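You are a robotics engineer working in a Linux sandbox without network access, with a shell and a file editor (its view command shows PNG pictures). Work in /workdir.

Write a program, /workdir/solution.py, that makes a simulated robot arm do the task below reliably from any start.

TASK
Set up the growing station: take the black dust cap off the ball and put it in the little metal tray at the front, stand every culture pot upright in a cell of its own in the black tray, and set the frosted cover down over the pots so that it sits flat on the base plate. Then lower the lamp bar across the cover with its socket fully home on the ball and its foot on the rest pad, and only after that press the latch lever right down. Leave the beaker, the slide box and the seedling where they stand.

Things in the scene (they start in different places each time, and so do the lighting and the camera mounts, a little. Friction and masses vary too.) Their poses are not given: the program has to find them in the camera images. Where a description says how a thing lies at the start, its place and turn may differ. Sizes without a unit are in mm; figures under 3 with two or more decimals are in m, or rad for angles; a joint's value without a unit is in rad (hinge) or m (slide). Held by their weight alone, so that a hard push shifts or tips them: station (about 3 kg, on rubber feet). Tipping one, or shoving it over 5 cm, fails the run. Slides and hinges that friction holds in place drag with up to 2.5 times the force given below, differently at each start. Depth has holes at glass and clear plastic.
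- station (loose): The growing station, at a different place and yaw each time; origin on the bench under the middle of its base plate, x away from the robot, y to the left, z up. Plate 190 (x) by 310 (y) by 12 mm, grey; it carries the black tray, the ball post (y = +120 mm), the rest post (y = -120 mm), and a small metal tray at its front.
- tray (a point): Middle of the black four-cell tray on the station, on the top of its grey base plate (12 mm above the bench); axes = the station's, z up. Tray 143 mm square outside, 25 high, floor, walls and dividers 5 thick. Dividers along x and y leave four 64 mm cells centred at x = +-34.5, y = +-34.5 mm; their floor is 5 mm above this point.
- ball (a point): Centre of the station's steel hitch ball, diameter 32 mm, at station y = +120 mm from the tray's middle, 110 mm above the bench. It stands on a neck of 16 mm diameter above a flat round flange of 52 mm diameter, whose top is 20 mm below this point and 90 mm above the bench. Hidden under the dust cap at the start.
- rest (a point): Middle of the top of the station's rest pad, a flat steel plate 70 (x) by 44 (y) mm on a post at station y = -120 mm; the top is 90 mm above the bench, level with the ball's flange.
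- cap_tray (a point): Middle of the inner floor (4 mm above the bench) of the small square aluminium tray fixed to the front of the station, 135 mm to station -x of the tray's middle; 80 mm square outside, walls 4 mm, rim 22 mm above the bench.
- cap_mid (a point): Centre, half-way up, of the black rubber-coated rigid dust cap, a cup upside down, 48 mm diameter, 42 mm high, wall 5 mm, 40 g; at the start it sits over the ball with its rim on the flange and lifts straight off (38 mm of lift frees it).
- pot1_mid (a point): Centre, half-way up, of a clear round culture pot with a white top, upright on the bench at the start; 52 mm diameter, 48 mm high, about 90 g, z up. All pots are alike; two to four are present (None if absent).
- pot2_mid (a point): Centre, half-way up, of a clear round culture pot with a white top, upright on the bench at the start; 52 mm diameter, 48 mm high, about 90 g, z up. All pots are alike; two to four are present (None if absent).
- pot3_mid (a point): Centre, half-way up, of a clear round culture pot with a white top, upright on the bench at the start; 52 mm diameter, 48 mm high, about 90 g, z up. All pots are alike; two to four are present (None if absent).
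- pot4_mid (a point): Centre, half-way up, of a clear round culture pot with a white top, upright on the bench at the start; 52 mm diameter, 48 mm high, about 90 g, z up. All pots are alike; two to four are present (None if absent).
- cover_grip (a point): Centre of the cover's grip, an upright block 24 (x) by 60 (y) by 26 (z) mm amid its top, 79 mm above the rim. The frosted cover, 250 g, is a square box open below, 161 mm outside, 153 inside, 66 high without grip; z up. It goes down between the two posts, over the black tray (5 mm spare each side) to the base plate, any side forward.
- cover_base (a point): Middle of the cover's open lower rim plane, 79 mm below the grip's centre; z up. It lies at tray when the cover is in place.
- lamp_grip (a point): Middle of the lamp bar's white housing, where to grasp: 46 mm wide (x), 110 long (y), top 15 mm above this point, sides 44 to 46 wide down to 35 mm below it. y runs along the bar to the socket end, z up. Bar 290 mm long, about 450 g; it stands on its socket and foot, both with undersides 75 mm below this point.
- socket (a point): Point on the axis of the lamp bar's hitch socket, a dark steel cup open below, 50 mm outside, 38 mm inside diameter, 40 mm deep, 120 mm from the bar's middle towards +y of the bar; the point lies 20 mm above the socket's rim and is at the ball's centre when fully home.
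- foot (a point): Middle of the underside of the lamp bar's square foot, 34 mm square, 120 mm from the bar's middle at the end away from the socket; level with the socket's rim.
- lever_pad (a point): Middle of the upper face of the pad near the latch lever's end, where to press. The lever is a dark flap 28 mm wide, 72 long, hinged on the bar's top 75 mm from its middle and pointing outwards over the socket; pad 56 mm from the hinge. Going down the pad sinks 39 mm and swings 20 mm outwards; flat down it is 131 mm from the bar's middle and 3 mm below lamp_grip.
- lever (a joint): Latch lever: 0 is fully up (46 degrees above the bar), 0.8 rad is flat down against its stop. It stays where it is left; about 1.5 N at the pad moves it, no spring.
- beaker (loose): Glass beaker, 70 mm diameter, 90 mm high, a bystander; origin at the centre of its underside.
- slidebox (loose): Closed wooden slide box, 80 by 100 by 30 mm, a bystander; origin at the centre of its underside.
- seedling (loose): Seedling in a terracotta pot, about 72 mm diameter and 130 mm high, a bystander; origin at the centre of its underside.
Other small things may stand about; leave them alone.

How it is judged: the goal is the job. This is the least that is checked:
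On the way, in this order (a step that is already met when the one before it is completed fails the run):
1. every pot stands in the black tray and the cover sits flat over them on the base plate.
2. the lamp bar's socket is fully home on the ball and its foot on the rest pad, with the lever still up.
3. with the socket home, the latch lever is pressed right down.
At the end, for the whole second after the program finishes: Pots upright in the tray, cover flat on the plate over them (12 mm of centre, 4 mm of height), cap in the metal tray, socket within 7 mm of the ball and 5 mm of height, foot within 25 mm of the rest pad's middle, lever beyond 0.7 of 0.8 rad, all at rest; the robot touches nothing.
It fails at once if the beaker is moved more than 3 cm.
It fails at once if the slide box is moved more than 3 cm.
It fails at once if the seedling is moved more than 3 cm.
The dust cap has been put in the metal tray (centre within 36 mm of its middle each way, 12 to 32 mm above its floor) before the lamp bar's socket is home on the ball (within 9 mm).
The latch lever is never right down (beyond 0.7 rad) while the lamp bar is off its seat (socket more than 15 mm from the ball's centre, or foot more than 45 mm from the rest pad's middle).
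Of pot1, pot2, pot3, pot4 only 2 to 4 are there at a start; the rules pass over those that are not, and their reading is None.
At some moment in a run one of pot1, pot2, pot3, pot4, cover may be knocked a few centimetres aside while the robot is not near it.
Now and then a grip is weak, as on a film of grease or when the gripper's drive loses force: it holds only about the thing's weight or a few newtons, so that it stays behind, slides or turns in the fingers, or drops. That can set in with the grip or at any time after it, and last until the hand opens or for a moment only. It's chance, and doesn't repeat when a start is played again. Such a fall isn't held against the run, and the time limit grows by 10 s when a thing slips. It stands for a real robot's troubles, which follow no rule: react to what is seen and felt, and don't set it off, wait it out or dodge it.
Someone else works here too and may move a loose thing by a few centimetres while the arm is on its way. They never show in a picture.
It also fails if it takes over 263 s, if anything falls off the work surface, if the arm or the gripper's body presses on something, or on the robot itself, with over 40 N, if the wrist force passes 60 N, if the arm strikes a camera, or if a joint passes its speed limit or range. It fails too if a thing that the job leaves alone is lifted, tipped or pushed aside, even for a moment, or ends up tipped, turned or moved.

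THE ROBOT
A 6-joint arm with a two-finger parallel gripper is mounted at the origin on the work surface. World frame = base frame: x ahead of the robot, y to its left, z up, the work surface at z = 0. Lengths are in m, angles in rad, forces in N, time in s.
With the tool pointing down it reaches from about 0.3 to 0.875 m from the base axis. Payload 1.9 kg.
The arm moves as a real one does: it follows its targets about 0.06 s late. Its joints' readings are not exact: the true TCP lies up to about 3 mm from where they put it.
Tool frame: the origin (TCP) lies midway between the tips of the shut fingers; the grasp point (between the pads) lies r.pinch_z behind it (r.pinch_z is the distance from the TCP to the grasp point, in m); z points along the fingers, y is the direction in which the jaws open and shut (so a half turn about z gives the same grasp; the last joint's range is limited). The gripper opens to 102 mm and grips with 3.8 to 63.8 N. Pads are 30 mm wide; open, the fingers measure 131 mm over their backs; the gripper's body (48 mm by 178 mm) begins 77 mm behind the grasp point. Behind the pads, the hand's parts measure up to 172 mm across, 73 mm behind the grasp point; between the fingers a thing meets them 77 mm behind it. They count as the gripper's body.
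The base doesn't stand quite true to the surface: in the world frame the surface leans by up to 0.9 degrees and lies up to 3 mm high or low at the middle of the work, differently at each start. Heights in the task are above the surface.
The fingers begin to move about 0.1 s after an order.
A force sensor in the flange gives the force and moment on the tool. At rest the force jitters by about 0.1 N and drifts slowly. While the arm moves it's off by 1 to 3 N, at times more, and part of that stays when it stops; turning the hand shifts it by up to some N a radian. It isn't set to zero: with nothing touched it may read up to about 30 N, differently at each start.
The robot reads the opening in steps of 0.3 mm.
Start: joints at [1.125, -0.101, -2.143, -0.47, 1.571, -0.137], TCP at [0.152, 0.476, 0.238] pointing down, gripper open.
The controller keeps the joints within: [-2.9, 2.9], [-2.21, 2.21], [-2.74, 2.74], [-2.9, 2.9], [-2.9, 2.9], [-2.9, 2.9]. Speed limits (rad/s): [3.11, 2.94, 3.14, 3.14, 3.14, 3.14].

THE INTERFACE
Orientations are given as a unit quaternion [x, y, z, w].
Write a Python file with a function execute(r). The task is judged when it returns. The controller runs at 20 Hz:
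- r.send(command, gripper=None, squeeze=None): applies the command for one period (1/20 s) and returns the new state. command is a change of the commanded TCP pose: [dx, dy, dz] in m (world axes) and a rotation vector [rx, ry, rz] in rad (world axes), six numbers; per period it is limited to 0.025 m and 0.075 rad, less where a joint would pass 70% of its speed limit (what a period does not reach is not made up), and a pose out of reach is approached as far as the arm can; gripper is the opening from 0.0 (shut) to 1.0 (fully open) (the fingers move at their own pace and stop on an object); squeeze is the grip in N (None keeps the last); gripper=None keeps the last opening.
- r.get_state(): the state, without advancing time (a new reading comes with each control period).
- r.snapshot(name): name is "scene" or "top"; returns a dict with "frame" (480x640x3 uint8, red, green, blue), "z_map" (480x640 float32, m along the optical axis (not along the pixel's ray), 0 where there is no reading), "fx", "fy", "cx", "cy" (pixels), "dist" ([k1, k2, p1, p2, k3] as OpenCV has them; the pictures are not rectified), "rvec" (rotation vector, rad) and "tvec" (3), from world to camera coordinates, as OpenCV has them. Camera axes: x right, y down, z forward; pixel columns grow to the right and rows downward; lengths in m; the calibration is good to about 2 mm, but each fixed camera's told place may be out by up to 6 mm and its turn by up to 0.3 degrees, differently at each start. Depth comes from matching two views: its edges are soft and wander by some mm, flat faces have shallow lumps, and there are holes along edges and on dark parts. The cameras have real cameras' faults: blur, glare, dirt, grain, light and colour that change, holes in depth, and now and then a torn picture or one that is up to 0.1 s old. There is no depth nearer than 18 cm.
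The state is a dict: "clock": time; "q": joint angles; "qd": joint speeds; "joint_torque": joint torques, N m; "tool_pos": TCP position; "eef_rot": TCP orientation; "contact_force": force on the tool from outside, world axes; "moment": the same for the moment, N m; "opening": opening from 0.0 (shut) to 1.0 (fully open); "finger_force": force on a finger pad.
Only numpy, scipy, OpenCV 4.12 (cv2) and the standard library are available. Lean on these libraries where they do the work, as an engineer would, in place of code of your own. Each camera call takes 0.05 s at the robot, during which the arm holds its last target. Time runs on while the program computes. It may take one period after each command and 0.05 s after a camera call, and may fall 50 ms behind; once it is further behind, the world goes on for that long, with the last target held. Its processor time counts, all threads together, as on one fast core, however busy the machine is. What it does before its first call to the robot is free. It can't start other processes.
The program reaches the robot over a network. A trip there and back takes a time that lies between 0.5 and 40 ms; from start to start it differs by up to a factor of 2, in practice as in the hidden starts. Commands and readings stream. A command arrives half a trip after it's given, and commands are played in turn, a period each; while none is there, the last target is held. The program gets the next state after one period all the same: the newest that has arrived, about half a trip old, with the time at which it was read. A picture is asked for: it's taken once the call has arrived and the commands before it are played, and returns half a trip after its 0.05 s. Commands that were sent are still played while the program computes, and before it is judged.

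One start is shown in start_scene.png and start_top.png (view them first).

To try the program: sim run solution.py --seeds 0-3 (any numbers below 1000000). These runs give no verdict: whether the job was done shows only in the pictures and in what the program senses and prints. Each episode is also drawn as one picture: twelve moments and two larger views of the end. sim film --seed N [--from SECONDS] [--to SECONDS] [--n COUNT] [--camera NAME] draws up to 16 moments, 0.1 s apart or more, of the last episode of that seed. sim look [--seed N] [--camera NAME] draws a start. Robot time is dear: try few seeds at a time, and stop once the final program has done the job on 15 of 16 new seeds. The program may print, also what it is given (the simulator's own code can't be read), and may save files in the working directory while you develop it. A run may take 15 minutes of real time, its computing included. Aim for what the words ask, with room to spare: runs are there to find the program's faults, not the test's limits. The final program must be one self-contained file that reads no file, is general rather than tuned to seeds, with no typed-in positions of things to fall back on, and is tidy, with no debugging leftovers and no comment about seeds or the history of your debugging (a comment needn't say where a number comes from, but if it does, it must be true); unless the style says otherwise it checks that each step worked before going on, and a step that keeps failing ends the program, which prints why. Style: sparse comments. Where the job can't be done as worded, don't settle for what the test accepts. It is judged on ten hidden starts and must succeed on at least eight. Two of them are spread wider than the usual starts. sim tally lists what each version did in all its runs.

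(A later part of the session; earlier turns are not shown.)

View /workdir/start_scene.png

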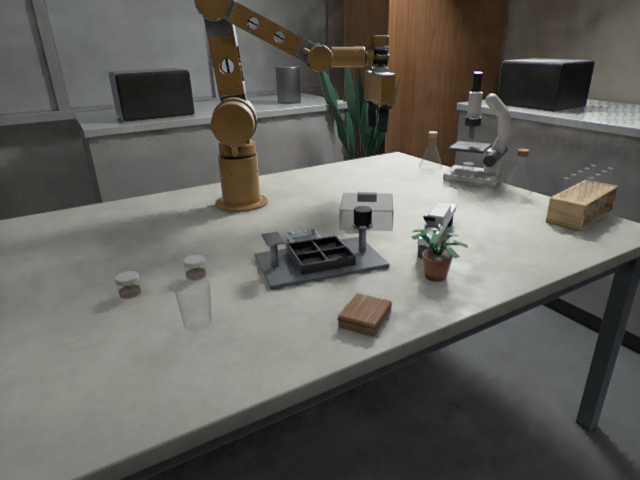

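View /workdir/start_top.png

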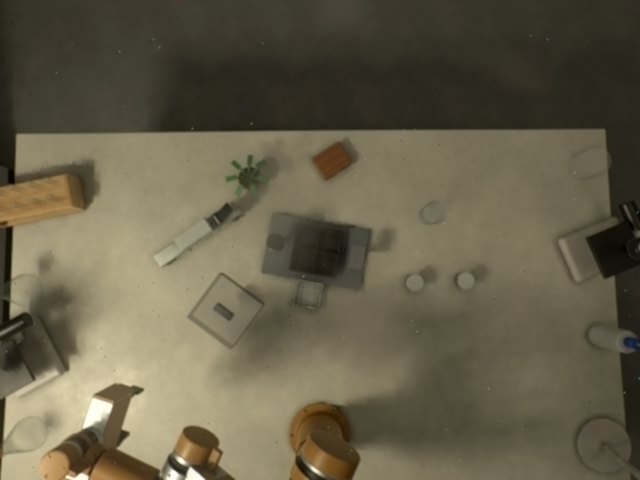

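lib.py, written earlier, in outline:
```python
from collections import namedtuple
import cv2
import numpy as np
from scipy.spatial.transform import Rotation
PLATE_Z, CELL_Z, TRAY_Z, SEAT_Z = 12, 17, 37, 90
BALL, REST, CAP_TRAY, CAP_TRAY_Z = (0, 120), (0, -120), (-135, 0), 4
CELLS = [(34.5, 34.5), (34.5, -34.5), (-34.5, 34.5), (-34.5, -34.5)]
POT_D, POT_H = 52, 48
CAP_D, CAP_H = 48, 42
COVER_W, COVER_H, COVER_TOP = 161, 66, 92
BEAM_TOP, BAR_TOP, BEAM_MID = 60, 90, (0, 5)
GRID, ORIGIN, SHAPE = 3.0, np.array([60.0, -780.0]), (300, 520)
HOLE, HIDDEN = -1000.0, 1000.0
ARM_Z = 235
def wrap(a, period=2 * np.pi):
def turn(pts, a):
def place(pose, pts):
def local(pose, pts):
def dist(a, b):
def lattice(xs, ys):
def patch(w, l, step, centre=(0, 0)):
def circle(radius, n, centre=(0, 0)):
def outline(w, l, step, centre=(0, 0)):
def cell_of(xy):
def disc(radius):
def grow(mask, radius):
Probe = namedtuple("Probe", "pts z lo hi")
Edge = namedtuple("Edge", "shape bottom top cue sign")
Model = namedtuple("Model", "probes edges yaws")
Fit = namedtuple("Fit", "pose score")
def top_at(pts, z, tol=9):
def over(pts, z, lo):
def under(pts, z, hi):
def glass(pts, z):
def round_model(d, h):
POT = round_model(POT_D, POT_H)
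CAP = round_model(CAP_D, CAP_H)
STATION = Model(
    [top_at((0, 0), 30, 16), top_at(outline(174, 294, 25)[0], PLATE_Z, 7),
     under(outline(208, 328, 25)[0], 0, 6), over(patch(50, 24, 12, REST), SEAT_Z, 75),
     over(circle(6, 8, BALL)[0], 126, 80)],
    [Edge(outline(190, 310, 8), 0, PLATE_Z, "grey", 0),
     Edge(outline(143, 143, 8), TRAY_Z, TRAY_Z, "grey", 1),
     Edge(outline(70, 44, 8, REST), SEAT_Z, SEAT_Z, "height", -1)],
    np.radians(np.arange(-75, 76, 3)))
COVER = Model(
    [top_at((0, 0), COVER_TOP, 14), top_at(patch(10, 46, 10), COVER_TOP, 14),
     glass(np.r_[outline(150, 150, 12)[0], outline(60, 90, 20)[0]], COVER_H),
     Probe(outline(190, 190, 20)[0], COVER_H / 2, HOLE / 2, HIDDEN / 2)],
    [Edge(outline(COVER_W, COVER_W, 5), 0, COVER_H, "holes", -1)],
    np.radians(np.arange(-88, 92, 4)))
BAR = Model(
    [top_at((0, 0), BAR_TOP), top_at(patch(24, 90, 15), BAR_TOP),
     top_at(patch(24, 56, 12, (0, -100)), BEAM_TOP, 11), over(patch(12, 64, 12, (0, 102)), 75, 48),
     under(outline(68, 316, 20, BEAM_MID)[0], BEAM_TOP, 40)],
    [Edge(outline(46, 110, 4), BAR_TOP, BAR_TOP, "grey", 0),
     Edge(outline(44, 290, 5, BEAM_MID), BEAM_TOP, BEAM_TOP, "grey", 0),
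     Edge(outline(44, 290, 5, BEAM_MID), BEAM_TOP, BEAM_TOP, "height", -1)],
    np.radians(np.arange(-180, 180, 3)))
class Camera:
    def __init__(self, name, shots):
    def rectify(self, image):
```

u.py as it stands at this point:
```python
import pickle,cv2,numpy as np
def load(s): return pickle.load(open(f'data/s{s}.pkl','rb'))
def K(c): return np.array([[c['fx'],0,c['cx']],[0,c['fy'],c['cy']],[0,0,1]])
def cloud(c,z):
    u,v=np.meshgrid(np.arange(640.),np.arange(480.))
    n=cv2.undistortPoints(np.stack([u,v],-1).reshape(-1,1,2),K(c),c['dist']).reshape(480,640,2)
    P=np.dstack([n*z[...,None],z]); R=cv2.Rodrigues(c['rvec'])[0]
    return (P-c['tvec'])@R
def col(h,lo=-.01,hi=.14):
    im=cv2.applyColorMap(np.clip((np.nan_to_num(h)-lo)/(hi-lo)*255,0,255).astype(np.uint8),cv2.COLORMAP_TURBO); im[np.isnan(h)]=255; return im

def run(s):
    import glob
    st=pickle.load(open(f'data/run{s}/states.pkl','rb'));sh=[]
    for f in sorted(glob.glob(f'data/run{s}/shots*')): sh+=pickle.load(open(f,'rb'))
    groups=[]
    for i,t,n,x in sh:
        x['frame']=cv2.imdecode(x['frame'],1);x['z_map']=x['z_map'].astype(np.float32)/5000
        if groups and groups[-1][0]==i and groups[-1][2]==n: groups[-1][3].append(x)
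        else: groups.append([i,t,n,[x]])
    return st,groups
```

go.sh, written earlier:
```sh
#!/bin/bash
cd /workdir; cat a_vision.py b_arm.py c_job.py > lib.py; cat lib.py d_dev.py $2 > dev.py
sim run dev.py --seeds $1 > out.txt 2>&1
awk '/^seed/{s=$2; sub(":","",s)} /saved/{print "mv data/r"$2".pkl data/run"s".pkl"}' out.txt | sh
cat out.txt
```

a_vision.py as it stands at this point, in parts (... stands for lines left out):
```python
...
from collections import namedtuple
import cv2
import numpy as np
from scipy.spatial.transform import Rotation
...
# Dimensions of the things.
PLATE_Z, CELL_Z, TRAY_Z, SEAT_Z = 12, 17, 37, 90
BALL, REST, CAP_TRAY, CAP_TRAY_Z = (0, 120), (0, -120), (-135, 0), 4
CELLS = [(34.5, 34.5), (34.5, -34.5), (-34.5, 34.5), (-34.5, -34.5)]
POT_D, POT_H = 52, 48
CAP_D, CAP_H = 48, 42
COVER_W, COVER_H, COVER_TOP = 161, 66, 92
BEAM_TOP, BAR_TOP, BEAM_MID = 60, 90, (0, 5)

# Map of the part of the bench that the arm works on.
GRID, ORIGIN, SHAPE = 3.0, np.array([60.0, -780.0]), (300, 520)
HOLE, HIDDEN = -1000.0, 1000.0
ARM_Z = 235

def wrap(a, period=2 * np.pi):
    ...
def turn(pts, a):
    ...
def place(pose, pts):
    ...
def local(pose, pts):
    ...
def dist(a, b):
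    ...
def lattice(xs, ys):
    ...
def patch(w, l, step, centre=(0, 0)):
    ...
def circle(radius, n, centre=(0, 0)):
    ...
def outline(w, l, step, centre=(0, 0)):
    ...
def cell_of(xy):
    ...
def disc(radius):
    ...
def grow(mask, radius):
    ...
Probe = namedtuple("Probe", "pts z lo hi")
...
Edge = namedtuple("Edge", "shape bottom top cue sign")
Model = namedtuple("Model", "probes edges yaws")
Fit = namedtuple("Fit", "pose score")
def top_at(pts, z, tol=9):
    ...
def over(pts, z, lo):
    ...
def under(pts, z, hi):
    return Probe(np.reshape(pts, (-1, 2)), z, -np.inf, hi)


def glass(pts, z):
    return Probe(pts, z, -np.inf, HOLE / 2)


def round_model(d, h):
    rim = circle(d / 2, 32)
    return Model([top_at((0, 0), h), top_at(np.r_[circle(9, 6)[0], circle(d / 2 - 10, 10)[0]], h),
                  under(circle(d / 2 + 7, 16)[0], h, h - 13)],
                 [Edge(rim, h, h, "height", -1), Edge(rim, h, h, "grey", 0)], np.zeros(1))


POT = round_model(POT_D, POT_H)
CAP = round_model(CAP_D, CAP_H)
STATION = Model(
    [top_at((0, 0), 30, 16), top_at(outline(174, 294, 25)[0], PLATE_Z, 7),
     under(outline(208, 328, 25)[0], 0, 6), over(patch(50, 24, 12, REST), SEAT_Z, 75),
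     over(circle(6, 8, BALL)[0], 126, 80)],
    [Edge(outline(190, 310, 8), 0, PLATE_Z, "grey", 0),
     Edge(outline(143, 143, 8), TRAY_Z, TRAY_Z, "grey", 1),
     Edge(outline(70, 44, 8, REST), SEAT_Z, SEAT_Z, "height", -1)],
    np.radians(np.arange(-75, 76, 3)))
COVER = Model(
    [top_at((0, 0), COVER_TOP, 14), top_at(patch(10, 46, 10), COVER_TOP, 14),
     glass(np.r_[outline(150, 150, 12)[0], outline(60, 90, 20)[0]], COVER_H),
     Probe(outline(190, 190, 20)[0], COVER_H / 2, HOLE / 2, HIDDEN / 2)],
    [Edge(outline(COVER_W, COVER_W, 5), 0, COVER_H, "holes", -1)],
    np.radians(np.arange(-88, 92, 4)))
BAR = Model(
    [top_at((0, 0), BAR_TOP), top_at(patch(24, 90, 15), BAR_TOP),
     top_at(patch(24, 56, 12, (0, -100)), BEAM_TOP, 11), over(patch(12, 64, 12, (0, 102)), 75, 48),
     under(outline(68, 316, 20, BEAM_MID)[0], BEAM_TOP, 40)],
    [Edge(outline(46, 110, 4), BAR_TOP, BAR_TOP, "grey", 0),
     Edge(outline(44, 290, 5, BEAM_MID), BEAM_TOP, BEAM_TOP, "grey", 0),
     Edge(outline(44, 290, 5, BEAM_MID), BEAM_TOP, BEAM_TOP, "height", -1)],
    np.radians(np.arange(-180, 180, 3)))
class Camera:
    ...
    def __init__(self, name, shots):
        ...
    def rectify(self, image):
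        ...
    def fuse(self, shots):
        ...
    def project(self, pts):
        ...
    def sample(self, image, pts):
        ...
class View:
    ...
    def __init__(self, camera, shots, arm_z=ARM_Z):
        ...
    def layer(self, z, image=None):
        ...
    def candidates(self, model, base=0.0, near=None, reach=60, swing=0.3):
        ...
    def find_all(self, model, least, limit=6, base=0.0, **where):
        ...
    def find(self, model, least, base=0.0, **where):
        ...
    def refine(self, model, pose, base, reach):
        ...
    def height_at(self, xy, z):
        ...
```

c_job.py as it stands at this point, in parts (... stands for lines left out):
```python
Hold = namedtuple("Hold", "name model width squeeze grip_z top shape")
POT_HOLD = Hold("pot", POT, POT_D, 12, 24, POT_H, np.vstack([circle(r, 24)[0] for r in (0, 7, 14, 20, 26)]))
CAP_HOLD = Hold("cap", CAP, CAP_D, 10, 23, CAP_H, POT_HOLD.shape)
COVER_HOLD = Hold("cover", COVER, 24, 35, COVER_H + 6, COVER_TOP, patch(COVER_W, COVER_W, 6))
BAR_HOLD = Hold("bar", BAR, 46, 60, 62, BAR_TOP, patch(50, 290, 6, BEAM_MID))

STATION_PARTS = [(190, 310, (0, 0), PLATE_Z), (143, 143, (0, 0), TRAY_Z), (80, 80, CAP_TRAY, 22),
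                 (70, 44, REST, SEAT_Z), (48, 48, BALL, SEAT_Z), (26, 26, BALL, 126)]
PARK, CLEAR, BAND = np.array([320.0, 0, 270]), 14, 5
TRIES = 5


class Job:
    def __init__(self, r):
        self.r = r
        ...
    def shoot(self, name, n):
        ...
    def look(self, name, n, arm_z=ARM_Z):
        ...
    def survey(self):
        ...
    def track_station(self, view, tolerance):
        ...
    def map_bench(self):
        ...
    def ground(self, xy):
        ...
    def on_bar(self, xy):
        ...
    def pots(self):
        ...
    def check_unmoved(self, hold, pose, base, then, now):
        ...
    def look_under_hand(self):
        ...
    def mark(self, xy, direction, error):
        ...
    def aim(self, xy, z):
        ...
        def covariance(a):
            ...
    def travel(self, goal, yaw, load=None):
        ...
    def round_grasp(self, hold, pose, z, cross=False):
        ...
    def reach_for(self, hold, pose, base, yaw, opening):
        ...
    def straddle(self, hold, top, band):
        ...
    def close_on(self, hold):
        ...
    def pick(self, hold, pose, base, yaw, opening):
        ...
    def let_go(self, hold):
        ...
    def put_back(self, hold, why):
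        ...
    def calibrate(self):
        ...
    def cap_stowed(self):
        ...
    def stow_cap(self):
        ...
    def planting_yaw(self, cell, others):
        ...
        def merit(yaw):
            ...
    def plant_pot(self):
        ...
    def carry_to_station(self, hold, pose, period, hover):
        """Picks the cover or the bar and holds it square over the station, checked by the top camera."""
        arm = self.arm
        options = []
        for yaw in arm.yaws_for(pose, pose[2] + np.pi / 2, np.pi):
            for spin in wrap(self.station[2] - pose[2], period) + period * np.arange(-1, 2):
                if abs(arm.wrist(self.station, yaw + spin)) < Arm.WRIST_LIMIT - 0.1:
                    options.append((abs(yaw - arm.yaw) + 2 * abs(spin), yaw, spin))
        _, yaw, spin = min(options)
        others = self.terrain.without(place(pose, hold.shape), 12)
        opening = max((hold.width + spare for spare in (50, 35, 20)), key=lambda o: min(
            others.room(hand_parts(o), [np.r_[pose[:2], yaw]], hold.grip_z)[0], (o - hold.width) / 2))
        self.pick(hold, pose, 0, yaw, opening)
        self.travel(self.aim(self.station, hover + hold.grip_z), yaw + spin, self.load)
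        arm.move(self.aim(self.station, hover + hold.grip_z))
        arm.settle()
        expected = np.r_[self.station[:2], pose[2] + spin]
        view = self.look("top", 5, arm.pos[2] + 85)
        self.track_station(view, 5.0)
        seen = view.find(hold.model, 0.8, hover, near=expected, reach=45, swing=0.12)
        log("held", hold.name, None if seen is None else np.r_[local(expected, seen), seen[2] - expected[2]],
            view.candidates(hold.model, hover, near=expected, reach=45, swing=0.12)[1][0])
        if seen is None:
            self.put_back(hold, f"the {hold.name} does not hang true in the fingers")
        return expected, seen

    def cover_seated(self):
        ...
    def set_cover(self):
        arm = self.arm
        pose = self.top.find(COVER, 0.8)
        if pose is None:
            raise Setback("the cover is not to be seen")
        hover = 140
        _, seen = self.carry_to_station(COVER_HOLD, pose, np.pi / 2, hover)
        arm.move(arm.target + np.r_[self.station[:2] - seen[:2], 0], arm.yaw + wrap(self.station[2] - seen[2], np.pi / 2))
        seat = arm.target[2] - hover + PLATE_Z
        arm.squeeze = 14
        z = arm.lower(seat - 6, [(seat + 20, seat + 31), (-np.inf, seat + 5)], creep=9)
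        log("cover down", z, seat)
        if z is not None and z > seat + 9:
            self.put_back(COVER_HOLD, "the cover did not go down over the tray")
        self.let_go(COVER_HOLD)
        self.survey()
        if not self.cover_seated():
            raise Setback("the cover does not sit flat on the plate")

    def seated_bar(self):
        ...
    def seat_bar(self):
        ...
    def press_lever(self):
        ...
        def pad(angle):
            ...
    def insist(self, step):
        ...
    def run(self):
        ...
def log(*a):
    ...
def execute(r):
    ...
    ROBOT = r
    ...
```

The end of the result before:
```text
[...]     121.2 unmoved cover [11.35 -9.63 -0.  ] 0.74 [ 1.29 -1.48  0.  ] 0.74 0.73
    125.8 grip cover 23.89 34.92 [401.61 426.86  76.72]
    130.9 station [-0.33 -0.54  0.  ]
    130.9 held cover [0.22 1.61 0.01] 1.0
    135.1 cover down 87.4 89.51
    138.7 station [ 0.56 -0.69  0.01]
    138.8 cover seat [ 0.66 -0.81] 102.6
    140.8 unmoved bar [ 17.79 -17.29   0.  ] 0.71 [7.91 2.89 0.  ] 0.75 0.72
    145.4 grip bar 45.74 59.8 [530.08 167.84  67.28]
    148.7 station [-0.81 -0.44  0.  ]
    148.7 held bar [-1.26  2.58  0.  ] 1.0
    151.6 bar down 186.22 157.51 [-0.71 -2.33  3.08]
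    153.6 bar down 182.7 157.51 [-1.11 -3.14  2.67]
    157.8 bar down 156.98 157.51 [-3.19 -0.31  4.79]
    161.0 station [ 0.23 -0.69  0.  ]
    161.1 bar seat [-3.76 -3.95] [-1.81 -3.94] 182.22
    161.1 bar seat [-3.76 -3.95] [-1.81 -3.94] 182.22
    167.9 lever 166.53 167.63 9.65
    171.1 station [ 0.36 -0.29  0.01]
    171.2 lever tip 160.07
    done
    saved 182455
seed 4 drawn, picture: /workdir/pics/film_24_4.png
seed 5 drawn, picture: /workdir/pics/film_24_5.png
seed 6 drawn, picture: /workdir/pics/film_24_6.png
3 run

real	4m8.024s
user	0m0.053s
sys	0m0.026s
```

```bash
cd /workdir; cat > t5.py <<'E'
from lib import *
from u import run,col
import sys
ims=[]
for s,ts in((4,(97.7,)),(5,(85.8,)),(6,(130.3,148.1,160.4,170.3))):
    st,g=run(s);c=Camera('top',g[0][3])
    for t in ts:
        k=min((x for x in g if x[2]=='top'),key=lambda x:abs(x[1]-t));z=st[k[0]-1]['tool_pos'][2]*1e3
        v=View(c,k[3],max(z+85,235) if z<260 else 235);h=v.coded.copy();h[h==HOLE]=np.nan
        ims.append(np.vstack([cv2.resize(x[130:320,220:430],None,fx=3,fy=3,interpolation=0) for x in(v.colour[...,::-1],col(h,0,300))]))
cv2.imwrite('pics/p.png',np.vstack([np.hstack(ims[:3]),np.hstack(ims[3:])])[::1])
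st,g=run(6)
for s in st:
    if 30.3<s['clock']<31.5: print(round(s['clock'],2),round(s['opening']*102,1),round(s['finger_force'],2),s['g'],s['sq'],(s['tool_pos']*1e3).round(1),s['contact_force'].round(1))
E
python3 t5.py
```

View /workdir/pics/p.png

```text
30.34 70.6 0.0 0.5882352941176471 8.0 [633.8 104.5 114.7] [-3.9 11.1  2.4]
30.39 66.3 0.0 0.5490196078431373 8.0 [633.8 104.5 114.7] [-4.1 11.   2.1]
30.44 62.3 0.0 0.5098039215686274 8.0 [633.8 104.5 114.7] [-4.  11.1  2.1]
30.49 58.4 0.0 0.47058823529411764 8.0 [633.8 104.6 114.7] [-4.  11.1  2.2]
30.54 54.4 0.0 0.43137254901960786 8.0 [633.8 104.6 114.7] [-4.  11.   2.1]
30.59 50.3 0.25 0.39215686274509803 8.0 [633.8 104.5 114.7] [-4.1 11.1  2.2]
30.64 47.5 8.01 0.35294117647058826 8.0 [633.8 104.6 114.7] [-3.9 11.1  2.3]
30.69 47.5 8.0 0.3137254901960784 8.0 [633.8 104.6 114.7] [-3.9 11.5  2.2]
30.74 47.3 10.0 0.0 10 [633.8 104.6 114.7] [-3.8 11.2  2.3]
30.79 47.3 10.0 0.0 10 [633.8 104.6 114.7] [-3.9 11.5  2.3]
30.84 47.5 3.13 0.0 10 [633.8 104.5 114.7] [-3.7 11.1  1.7]
30.89 47.8 1.45 0.0 10 [633.8 104.5 114.7] [-3.9 10.8  2.2]
30.94 47.8 1.32 0.0 10 [633.8 104.5 114.7] [-3.8 11.   2.1]
30.99 47.8 1.3 0.0 10 [633.9 104.5 114.7] [-4.  11.1  2.1]
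31.04 47.8 1.3 0.0 10 [633.8 104.4 114.7] [-4.  11.   2.3]
31.09 47.8 1.3 0.0 10 [633.8 104.4 114.8] [-4.1 11.   1.9]
31.14 47.8 1.29 0.0 10 [633.7 104.4 115. ] [-3.8 10.6  1.5]
31.19 47.8 1.29 0.0 10 [633.2 104.4 115.6] [-3.8 11.   1.4]
31.24 47.8 1.29 0.0 10 [633.  104.4 117.2] [-4.  10.7  0.8]
31.29 47.8 1.29 0.0 10 [633.1 104.4 119.9] [-3.8 11.5  0.4]
31.34 47.8 1.29 0.0 10 [633.4 104.4 123.6] [-4.9 11.7  0.6]
31.39 47.8 1.29 0.0 10 [633.7 104.4 127.9] [-4.4 10.9  0.5]
31.44 47.8 1.28 0.0 10 [634.  104.5 132.5] [-4.3 11.   0.9]
31.49 37.1 0.28 0.0 10 [634.2 104.5 137.4] [-4.6 11.8  1. ]
```

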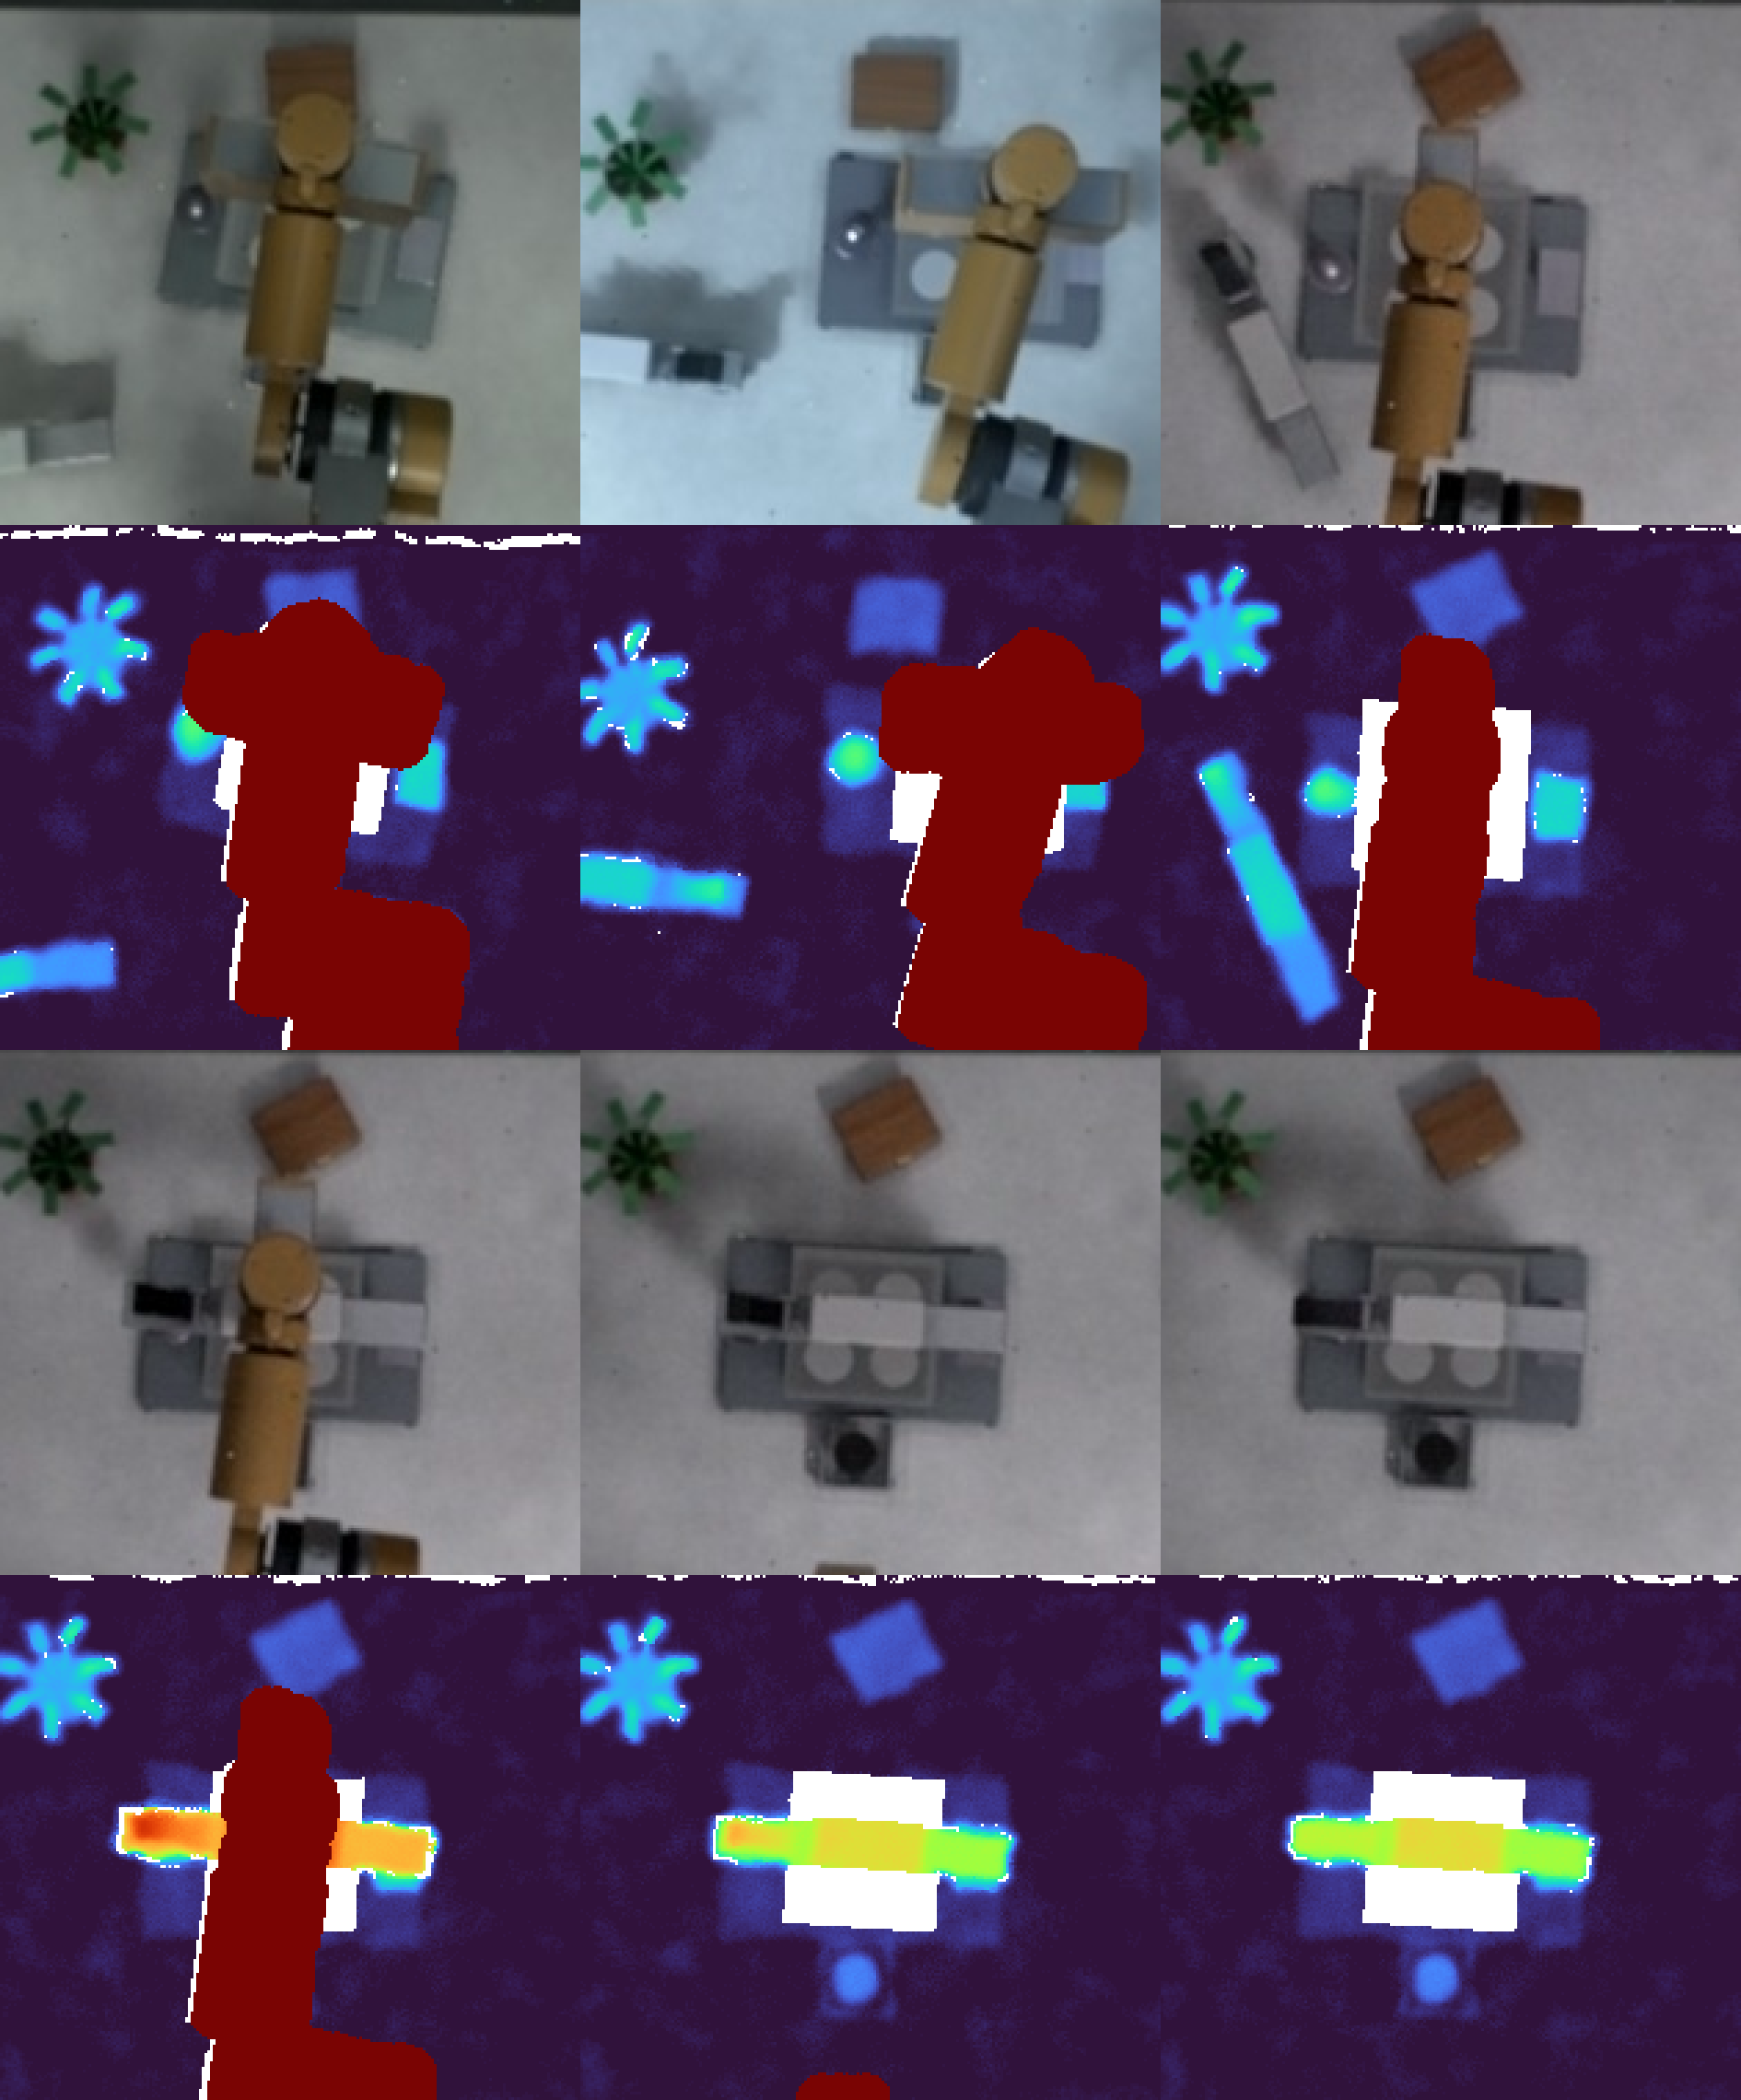

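```bash
cd /workdir; python3 - <<'E'
s=open('a_vision.py').read()
s=s.replace("BEAM_TOP, BAR_TOP, BEAM_MID = 60, 90, (0, 5)","BEAM_TOP, BAR_TOP, HOUSING = 60, 90, (0, -5)")
s=s.replace(", BEAM_MID)",")").replace("patch(24, 90, 15)","patch(24, 90, 15, HOUSING)").replace("outline(46, 110, 4)","outline(46, 110, 4, HOUSING)").replace("(0, -100))","(0, -105))").replace("(0, 102)","(0, 100)")
s=s.replace('[Edge(rim, h, h, "height", -1), Edge(rim, h, h, "grey", 0)]','[Edge(rim, h - side, h, "height", -1), Edge(rim, h - side, h, "grey", 0)]').replace("round_model(d, h)","round_model(d, h, side)").replace("round_model(POT_D, POT_H)","round_model(POT_D, POT_H, 11)").replace("round_model(CAP_D, CAP_H)","round_model(CAP_D, CAP_H, CAP_H / 2)")
open('a_vision.py','w').write(s)
s=open('c_job.py').read()
s=s.replace(", BEAM_MID)",")").replace("pose, np.pi / 2, hover)","pose, np.pi, hover)").replace("np.array([320.0, 0, 270])","np.array([310.0, 0, 275])")
s=s.replace('''        self.track_station(view, 5.0)''','''        self.track_station(view, 9.0)''')
open('c_job.py','w').write(s)
E
time ./go.sh 7-12 | grep -v -e ' station ' -e drawn
```

```text
seed 7: ran (146.01 s, 2.22 s of it while the program computed)
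  peaks (forces smoothed over 0.04 s; joint_speed as a share of its limit): {'wrist_N': 24.65, 'joint_speed': 0.56}; upsets: ['pot2 knocked at 29.2 s']
  printed:
    5.0 unmoved pot [5.74 6.56 0.  ] 0.94 [-1.82 -1.99  0.  ] 0.91 0.88
    13.4 grip pot 51.84 12.0 [ 404.55 -331.61   26.7 ]
    19.2 grip pot 51.84 12.0 [ 404.87 -331.4    26.83]
    23.1 unmoved pot [9.77 4.12 0.  ] 0.94 [-6.1 -0.2  0. ] 0.94 0.94
    23.1 calib [1.07 0.28 2.86]
    25.5 unmoved cap [-3.42  5.92  0.  ] 0.88 [ 0.88 -1.4   0.  ] 0.88 0.88
    29.6 grip cap 48.02 10.0 [703.4   72.11 114.92]
    33.7 cap down 29.32 29.74
    39.7 unmoved pot [-12.66  15.48   0.  ] 0.73 [-5.64 -0.5   0.  ] 0.67 0.64
    43.6 grip pot 51.84 12.0 [ 584.14 -362.61   26.21]
    49.2 pot down 43.27 43.69
    53.5 pot in cell [-0.04 -1.15] jaw err 1.15
    56.3 unmoved pot [6.25 2.58 0.  ] 0.94 [9.   0.36 0.  ] 0.94 0.94
    60.1 grip pot 51.84 12.0 [ 471.78 -413.11   26.46]
    61 s, plant_pot: it slipped out of the fingers
    66.9 unmoved pot [12.43  2.39  0.  ] 0.91 [-3.44 -0.89  0.  ] 0.91 0.91
    70.8 grip pot 51.84 12.0 [ 471.82 -412.75   26.39]
    76.9 pot down 39.32 43.33
    80.7 pot in cell [-1.8  -0.63] jaw err 0.99
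    83.2 unmoved pot [-0.33  5.83  0.  ] 0.88 [ 6.87 -0.91  0.  ] 0.91 0.88
    87.0 grip pot 51.84 12.0 [ 356.02 -356.18   26.37]
    93.0 pot down 42.5 43.34
    97.0 pot in cell [0.81 0.31] jaw err -0.06
    99.1 unmoved cover [ 7.27 -4.13 -0.  ] 0.75 [-3.7   1.63 -0.  ] 0.76 0.74
    102.9 grip cover 23.89 34.95 [471.59 179.3   73.78]
    106.5 held cover [-1.52  2.34  0.01] 1.0
    110.4 cover down 85.56 85.96
    113.9 cover seat [ 1.85 -0.34] 102.43
    116.4 unmoved bar [1.65 8.52 0.  ] 0.77 [ 4.06 -2.33 -0.  ] 0.78 0.77
    120.4 grip bar 45.99 59.18 [558.89 332.18  64.61]
    124.5 held bar [-3.89 -1.2  -0.01] 1.0
    130.5 bar down 154.76 153.96 [-0.13 -0.06  2.72]
    134.0 bar seat [-2.99 -0.91] [-4.15 -0.91] 181.18
    134.0 bar seat [-2.99 -0.91] [-4.15 -0.91] 181.18
    141.0 lever 162.82 164.2 9.4
    144.4 lever tip 162.08
    done
    saved 6186
seed 8: ran (167.22 s, 2.47 s of it while the program computed)
  peaks (forces smoothed over 0.04 s; joint_speed as a share of its limit): {'wrist_N': 17.22, 'joint_speed': 0.49}; upsets: ['pot1 was moved 16 mm at 5.9 s', 'pot4 knocked at 21.2 s']
  printed:
    5.1 unmoved pot [17.17  2.08  0.  ] 0.94 [1.89 0.32 0.  ] 0.91 0.91
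    14.5 grip pot 51.84 11.99 [ 470.78 -368.78   25.87]
    20.3 grip pot 51.84 12.0 [ 471.24 -369.12   26.73]
    25.3 unmoved pot [11.22 -0.4   0.  ] 0.91 [2.36 0.23 0.  ] 0.91 0.91
    25.3 calib [ 1.75 -0.26  2.43]
    27.5 unmoved cap [4.12 1.64 0.  ] 0.91 [-5.13  1.86  0.  ] 0.94 0.94
    31.9 grip cap 47.77 10.0 [628.15  51.26 114.62]
    36.0 cap down 28.54 29.35
    42.8 unmoved pot [13.95 -1.89  0.  ] 0.91 [4.18 1.32 0.  ] 0.91 0.91
    47.5 grip pot 51.84 12.0 [ 470.2  -369.23   26.19]
    53.3 pot down 43.49 43.3
    57.9 pot in cell [ 1.33 -3.06] jaw err 2.37
    60.0 unmoved pot [11.5  -0.12  0.  ] 0.91 [11.85 -1.43  0.  ] 0.94 0.85
    60 s, plant_pot: the pot has been moved
    65.1 unmoved pot [12.5   0.25  0.  ] 0.91 [ 5.   -0.17  0.  ] 0.91 0.91
    69.9 grip pot 51.84 12.0 [ 297.08 -246.37   26.27]
    75.5 pot down 39.36 43.48
    79.9 pot in cell [ 1.27 -0.56] jaw err 0.63
    82.5 unmoved pot [18.62 -2.12  0.  ] 0.97 [ 3.7 -0.9  0. ] 0.97 0.97
    87.3 grip pot 51.84 11.99 [ 624.12 -303.07   25.98]
    92.6 pot down 43.18 43.48
    96.9 pot in cell [ 0.74 -0.45] jaw err -0.18
    99.4 unmoved pot [ 7.55 -0.31  0.  ] 0.88 [15.46 -3.42  0.  ] 0.91 0.88
    103.5 grip pot 51.84 11.99 [ 363.8  -384.37   26.18]
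    109.2 pot down 43.43 43.35
    113.6 pot in cell [-0.04 -1.58] jaw err -0.26
    116.5 unmoved cover [ 12.45 -10.26  -0.  ] 0.81 [10.24 -4.61 -0.  ] 0.81 0.78
    121.1 grip cover 23.89 34.97 [367.83 418.56  74.25]
    126.3 held cover [-1.3   2.81 -0.  ] 1.0
    130.3 cover down 86.6 86.38
    134.1 cover seat [ 1.8 -1. ] 104.09
    136.3 unmoved bar [ 19.5  -11.75   0.  ] 0.68 [10.5  2.5  0. ] 0.81 0.69
    140.9 grip bar 45.74 59.87 [527.6  257.26  64.  ]
    146.1 held bar [-1.92 -4.83  0.  ] 0.98
    152.0 bar down 155.59 154.38 [-2.77 -1.94  3.45]
    155.4 bar seat [-1.68 -0.79] [ 0.4  -0.78] 182.81
    155.4 bar seat [-1.68 -0.79] [ 0.4  -0.78] 182.81
    162.4 lever 162.98 164.46 8.98
    165.7 lever tip 160.16
    done
    saved 298623
seed 9: ran (185.09 s, 2.78 s of it while the program computed)
  peaks (forces smoothed over 0.04 s; joint_speed as a share of its limit): {'wrist_N': 21.71, 'joint_speed': 0.57}; upsets: ['pot1 was moved 22 mm at 5.7 s', 'cover knocked at 37.9 s']
  printed:
    5.1 unmoved pot [ 7.32 -4.86  0.  ] 0.94 [-0.25  0.25  0.  ] 1.0 1.0
    14.7 grip pot 47.52 11.14 [ 446.73 -256.89   26.  ]
    15 s, calibrate: the fingers closed to 48 mm on the pot
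    21.5 unmoved pot [ 9.1 -4.8  0. ] 1.0 [-2.2 -0.2  0. ] 0.97 0.97
    30.7 grip pot 51.84 11.98 [ 444.8 -274.8   25.8]
    36.1 grip pot 51.84 12.0 [ 444.95 -275.32   26.14]
    40.8 unmoved pot [12.43 -2.47  0.  ] 0.94 [0.54 0.92 0.  ] 0.97 0.97
    40.8 calib [-3.67 -4.34  2.13]
    43.0 unmoved cap [-5.67 -2.32  0.  ] 0.94 [ 6.67 -5.27  0.  ] 0.94 0.94
    47.5 grip cap 48.02 10.0 [631.55  84.47 114.36]
    51.7 cap down 28.22 29.08
    58.0 unmoved pot [ 8.7  -5.33  0.  ] 0.97 [ 1.8 -1.   0. ] 0.97 0.97
    62.9 grip pot 51.84 12.0 [ 444.93 -275.02   25.77]
    68.5 pot down 43.28 43.03
    73.2 pot in cell [ 2.14 -2.21] jaw err 1.34
    76.0 unmoved pot [-4.32 -2.26  0.  ] 0.91 [-2.37  0.26  0.  ] 0.91 0.88
    80.9 grip pot 51.84 12.0 [ 546.66 -443.2    25.78]
    86.7 pot down 43.17 43.26
    91.2 pot in cell [ 2.44 -0.4 ] jaw err 0.91
    93.6 unmoved pot [ 6.5 -5.   0. ] 0.97 [-4.21 -1.38  0.  ] 0.94 0.94
    98.4 grip pot 51.84 12.0 [ 335.55 -347.56   25.9 ]
    104.6 pot down 39.19 43.23
    109.3 pot in cell [ 0.79 -1.95] jaw err 0.92
    112.1 unmoved pot [ 1.5  -3.15  0.  ] 0.94 [-9.75  3.1   0.  ] 0.94 0.88
    112 s, plant_pot: the pot has been moved
    118.4 unmoved pot [-2.31 -1.23  0.  ] 0.91 [ 3.19 -0.46  0.  ] 0.91 0.91
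    122.3 grip pot 51.84 11.99 [ 415.82 -463.07   25.87]
    128.2 pot down 43.23 43.21
    132.7 pot in cell [ 1.85 -0.48] jaw err 0.53
    135.5 unmoved cover [ -1.45 -12.9   -0.  ] 0.73 [ 22.54 -19.58   0.  ] 0.75 0.73
    140.1 grip cover 23.89 34.97 [446.45 497.28  73.93]
    145.5 held cover [ 0.4  -2.75  0.  ] 1.0
    149.4 cover down 86.21 86.23
    152.8 cover seat [ 1.17 -0.5 ] 105.31
    155.3 unmoved bar [ -2.2 -15.6   0. ] 0.86 [ 6.64 -1.65  0.  ] 0.85 0.84
    159.9 grip bar 45.74 59.73 [461.33 288.61  63.84]
    163.8 held bar [-2.69  0.24  0.01] 1.0
    169.8 bar down 154.34 154.23 [-1.09  0.62  3.16]
    173.3 bar seat [-3.27  0.76] [-0.79  0.78] 179.05
    173.3 bar seat [-3.27  0.76] [-0.79  0.78] 179.05
    180.2 lever 162.89 164.2 9.63
    183.5 lever tip 163.02
    done
    saved 156493
seed 10: ran (139.86 s, 2.02 s of it while the program computed)
  peaks (forces smoothed over 0.04 s; joint_speed as a share of its limit): {'wrist_N': 21.72, 'joint_speed': 0.56}; upsets: ['pot3 knocked at 19.0 s']
  printed:
    4.6 unmoved pot [9.53 3.77 0.  ] 0.91 [ 0.86 -1.14  0.  ] 0.94 0.94
    12.7 grip pot 51.84 11.98 [ 361.22 -239.66   29.54]
    18.2 grip pot 51.84 12.0 [ 361.56 -239.69   29.78]
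    22.7 unmoved pot [11.48  3.62  0.  ] 0.94 [-1.32  1.22  0.  ] 0.91 0.91
    22.7 calib [ 1.47 -3.47  5.39]
    24.9 unmoved cap [12.96 -1.29  0.  ] 0.88 [ 8.83 -6.76  0.  ] 0.91 0.91
    29.2 grip cap 47.77 10.0 [609.28  53.29 117.17]
    33.4 cap down 31.3 32.28
    40.0 unmoved pot [ 8.08 11.58  0.  ] 0.79 [-1.87  1.28  0.  ] 0.82 0.82
    44.8 grip pot 51.84 12.0 [ 592.7  -344.61   28.83]
    51.5 pot down 44.99 46.17
    56.0 pot in cell [ 1.56 -4.02] jaw err 3.3
    58.0 unmoved pot [11.15 -0.11  0.  ] 0.94 [0.07 1.43 0.  ] 0.94 0.94
    62.8 grip pot 51.84 12.0 [ 361.09 -239.02   28.9 ]
    67.9 pot down 45.58 45.23
    72.1 pot in cell [0.83 0.18] jaw err -0.16
    74.6 unmoved pot [ 8.02 -0.39  0.  ] 0.94 [ 3.69 -1.    0.  ] 0.91 0.91
    79.4 grip pot 51.84 11.99 [ 385.39 -430.65   29.08]
    85.2 pot down 45.29 45.32
    89.7 pot in cell [ 0.58 -1.08] jaw err 0.4
    92.0 unmoved cover [18.   -5.75  0.  ] 0.74 [ 3.32 -2.95  0.  ] 0.74 0.74
    96.5 grip cover 23.89 34.99 [532.59 252.82  76.06]
    100.1 held cover [-1.19 -2.33  0.  ] 1.0
    103.6 cover down 93.46 88.36
    107.2 cover seat [1.62 0.38] 103.47
    109.7 unmoved bar [ 19.   -12.09   0.  ] 0.68 [11.8  -5.31 -0.  ] 0.77 0.69
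    114.2 grip bar 45.99 59.31 [415.14 396.68  66.25]
    118.7 held bar [-0.62 -5.7   0.02] 0.93
    124.5 bar down 158.53 156.36 [-1.68  0.43  5.58]
    128.1 bar seat [-1.95  0.21] [3.9  0.28] 178.59
    128.1 bar seat [-1.95  0.21] [3.9  0.28] 178.59
    135.1 lever 165.06 166.19 10.71
    138.3 lever tip 160.16
    done
    saved 249382
seed 11: ran (119.52 s, 1.56 s of it while the program computed)
  peaks (forces smoothed over 0.04 s; joint_speed as a share of its limit): {'wrist_N': 17.54, 'joint_speed': 0.59}; upsets: ['cover knocked at 22.5 s']
  printed:
    4.8 unmoved pot [16.9 -8.6  0. ] 0.91 [11.5 -2.   0. ] 0.94 0.91
    14.0 grip pot 51.84 11.98 [ 474.83 -281.44   22.79]
    19.9 grip pot 51.84 12.0 [ 474.79 -281.52   22.78]
    23.7 unmoved pot [15.27 -7.35  0.  ] 0.94 [ 4.88 -1.56  0.  ] 0.94 0.91
    23.7 calib [ 8.14 -0.55 -1.17]
    26.1 unmoved cap [13.74 -8.1   0.  ] 0.94 [-0.68 -0.64  0.  ] 0.94 0.94
    30.2 grip cap 47.01 10.0 [696.28  48.93 111.13]
    34.5 cap down 24.38 25.86
    40.1 unmoved pot [19.5  -9.75  0.  ] 0.91 [10.  1.  0.] 1.0 0.91
    44.0 grip pot 51.84 12.0 [ 474.71 -281.61   22.23]
    49.6 pot down 40.65 39.88
    53.3 pot in cell [ 0.27 -0.14] jaw err -0.42
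    55.8 unmoved pot [18.65 -8.1   0.  ] 0.94 [-3.75  1.75  0.  ] 0.94 0.94
    59.7 grip pot 51.84 11.98 [ 425.21 -368.23   22.4 ]
    65.5 pot down 41.02 40.53
    69.5 pot in cell [-0.21 -1.84] jaw err 1.04
    72.0 unmoved cover [ 16.19 -13.27   0.  ] 0.73 [ 12.94 -11.08   0.  ] 0.75 0.74
    75.8 grip cover 23.89 34.99 [498.23 308.97  71.22]
    79.6 held cover [-0.38  3.24  0.01] 1.0
    83.6 cover down 84.48 83.72
    87.1 cover seat [ 1.22 -0.71] 102.39
    90.0 unmoved bar [ 13.34 -12.93  -0.  ] 0.67 [ 24.25 -24.82   0.  ] 0.76 0.72
    93.9 grip bar 45.99 59.26 [531.58 458.05  61.63]
    98.2 held bar [-2.63  0.2  -0.01] 1.0
    104.2 bar down 152.45 151.72 [-1.56 -0.22  2.51]
    107.7 bar seat [-2.12  0.68] [-3.35  0.69] 180.07
    107.7 bar seat [-2.12  0.68] [-3.35  0.69] 180.07
    114.6 lever 160.42 161.94 9.13
    118.0 lever tip 161.57
    done
    saved 181497
seed 12: ran (149.47 s, 1.97 s of it while the program computed)
  peaks (forces smoothed over 0.04 s; joint_speed as a share of its limit): {'wrist_N': 27.05, 'joint_speed': 0.49}; upsets: ['pot1 knocked at 20.9 s']
  printed:
    4.8 unmoved pot [19.62 -7.88  0.  ] 0.97 [-0.75  2.25  0.  ] 1.0 1.0
    13.3 grip pot 51.84 11.99 [ 438.63 -297.25   27.6 ]
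    18.8 grip pot 51.84 12.0 [ 438.73 -297.4    27.73]
    23.5 unmoved pot [18.12 -0.38  0.  ] 0.97 [42.25 12.75  0.  ] 0.55 0.49
    23 s, calibrate: the pot has been moved
    26.9 unmoved pot [19.65 -7.55  0.  ] 0.97 [-1.5  1.5  0. ] 0.97 0.97
    36.1 grip pot 51.84 12.0 [ 508.22 -281.58   26.75]
    42.0 grip pot 51.84 11.99 [ 508.53 -281.9    27.25]
    46.7 unmoved pot [18.9  0.7  0. ] 1.0 [1.35 0.45 0.  ] 0.97 0.97
    46.7 calib [ 1.59 -5.6   3.16]
    49.3 unmoved cap [10.27 -9.43  0.  ] 0.91 [ 2.22 -1.33  0.  ] 0.94 0.94
    53.6 grip cap 47.52 10.0 [709.6   -6.02 115.23]
    57.8 cap down 29.77 30.11
    64.5 unmoved pot [19.75 -7.5   0.  ] 1.0 [1.5 1.5 0. ] 1.0 1.0
    69.2 grip pot 51.84 12.0 [ 508.44 -281.54   26.66]
    74.8 pot down 42.96 44.06
    79.5 pot in cell [-0.64 -0.53] jaw err 1.25
    82.2 unmoved pot [18.67 -7.92  0.  ] 0.97 [-8.49  1.37  0.  ] 0.94 0.94
    87.0 grip pot 51.84 12.0 [ 522.65 -403.21   26.78]
    93.5 pot down 42.74 43.21
    98.1 pot in cell [0.94 0.14] jaw err 0.4
    100.6 unmoved cover [  7.84 -12.95   0.  ] 0.77 [ 0.   -0.82  0.  ] 0.78 0.78
    105.0 grip cover 23.89 34.98 [642.73 255.61  73.24]
    108.8 held cover [-1.19  1.83 -0.  ] 1.0
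    112.3 cover down 90.73 86.03
    115.9 cover seat [ 2.22 -0.86] 105.59
    118.2 unmoved bar [ 20.38 -13.38   0.  ] 0.84 [ 3.75 -7.5   0.  ] 0.85 0.81
    122.8 grip bar 45.74 59.78 [459.58 347.14  63.63]
    127.9 held bar [-1.75 -1.    0.01] 1.0
    133.8 bar down 154.94 154.03 [-3.88  1.11  6.07]
    137.4 bar seat [-1.89  0.47] [1.53 0.5 ] 180.41
    137.4 bar seat [-1.89  0.47] [1.53 0.5 ] 180.41
    144.5 lever 162.86 163.68 9.98
    148.0 lever tip 159.95
    done
    saved 70109
6 run

real	6m56.366s
user	0m0.054s
sys	0m0.037s
```

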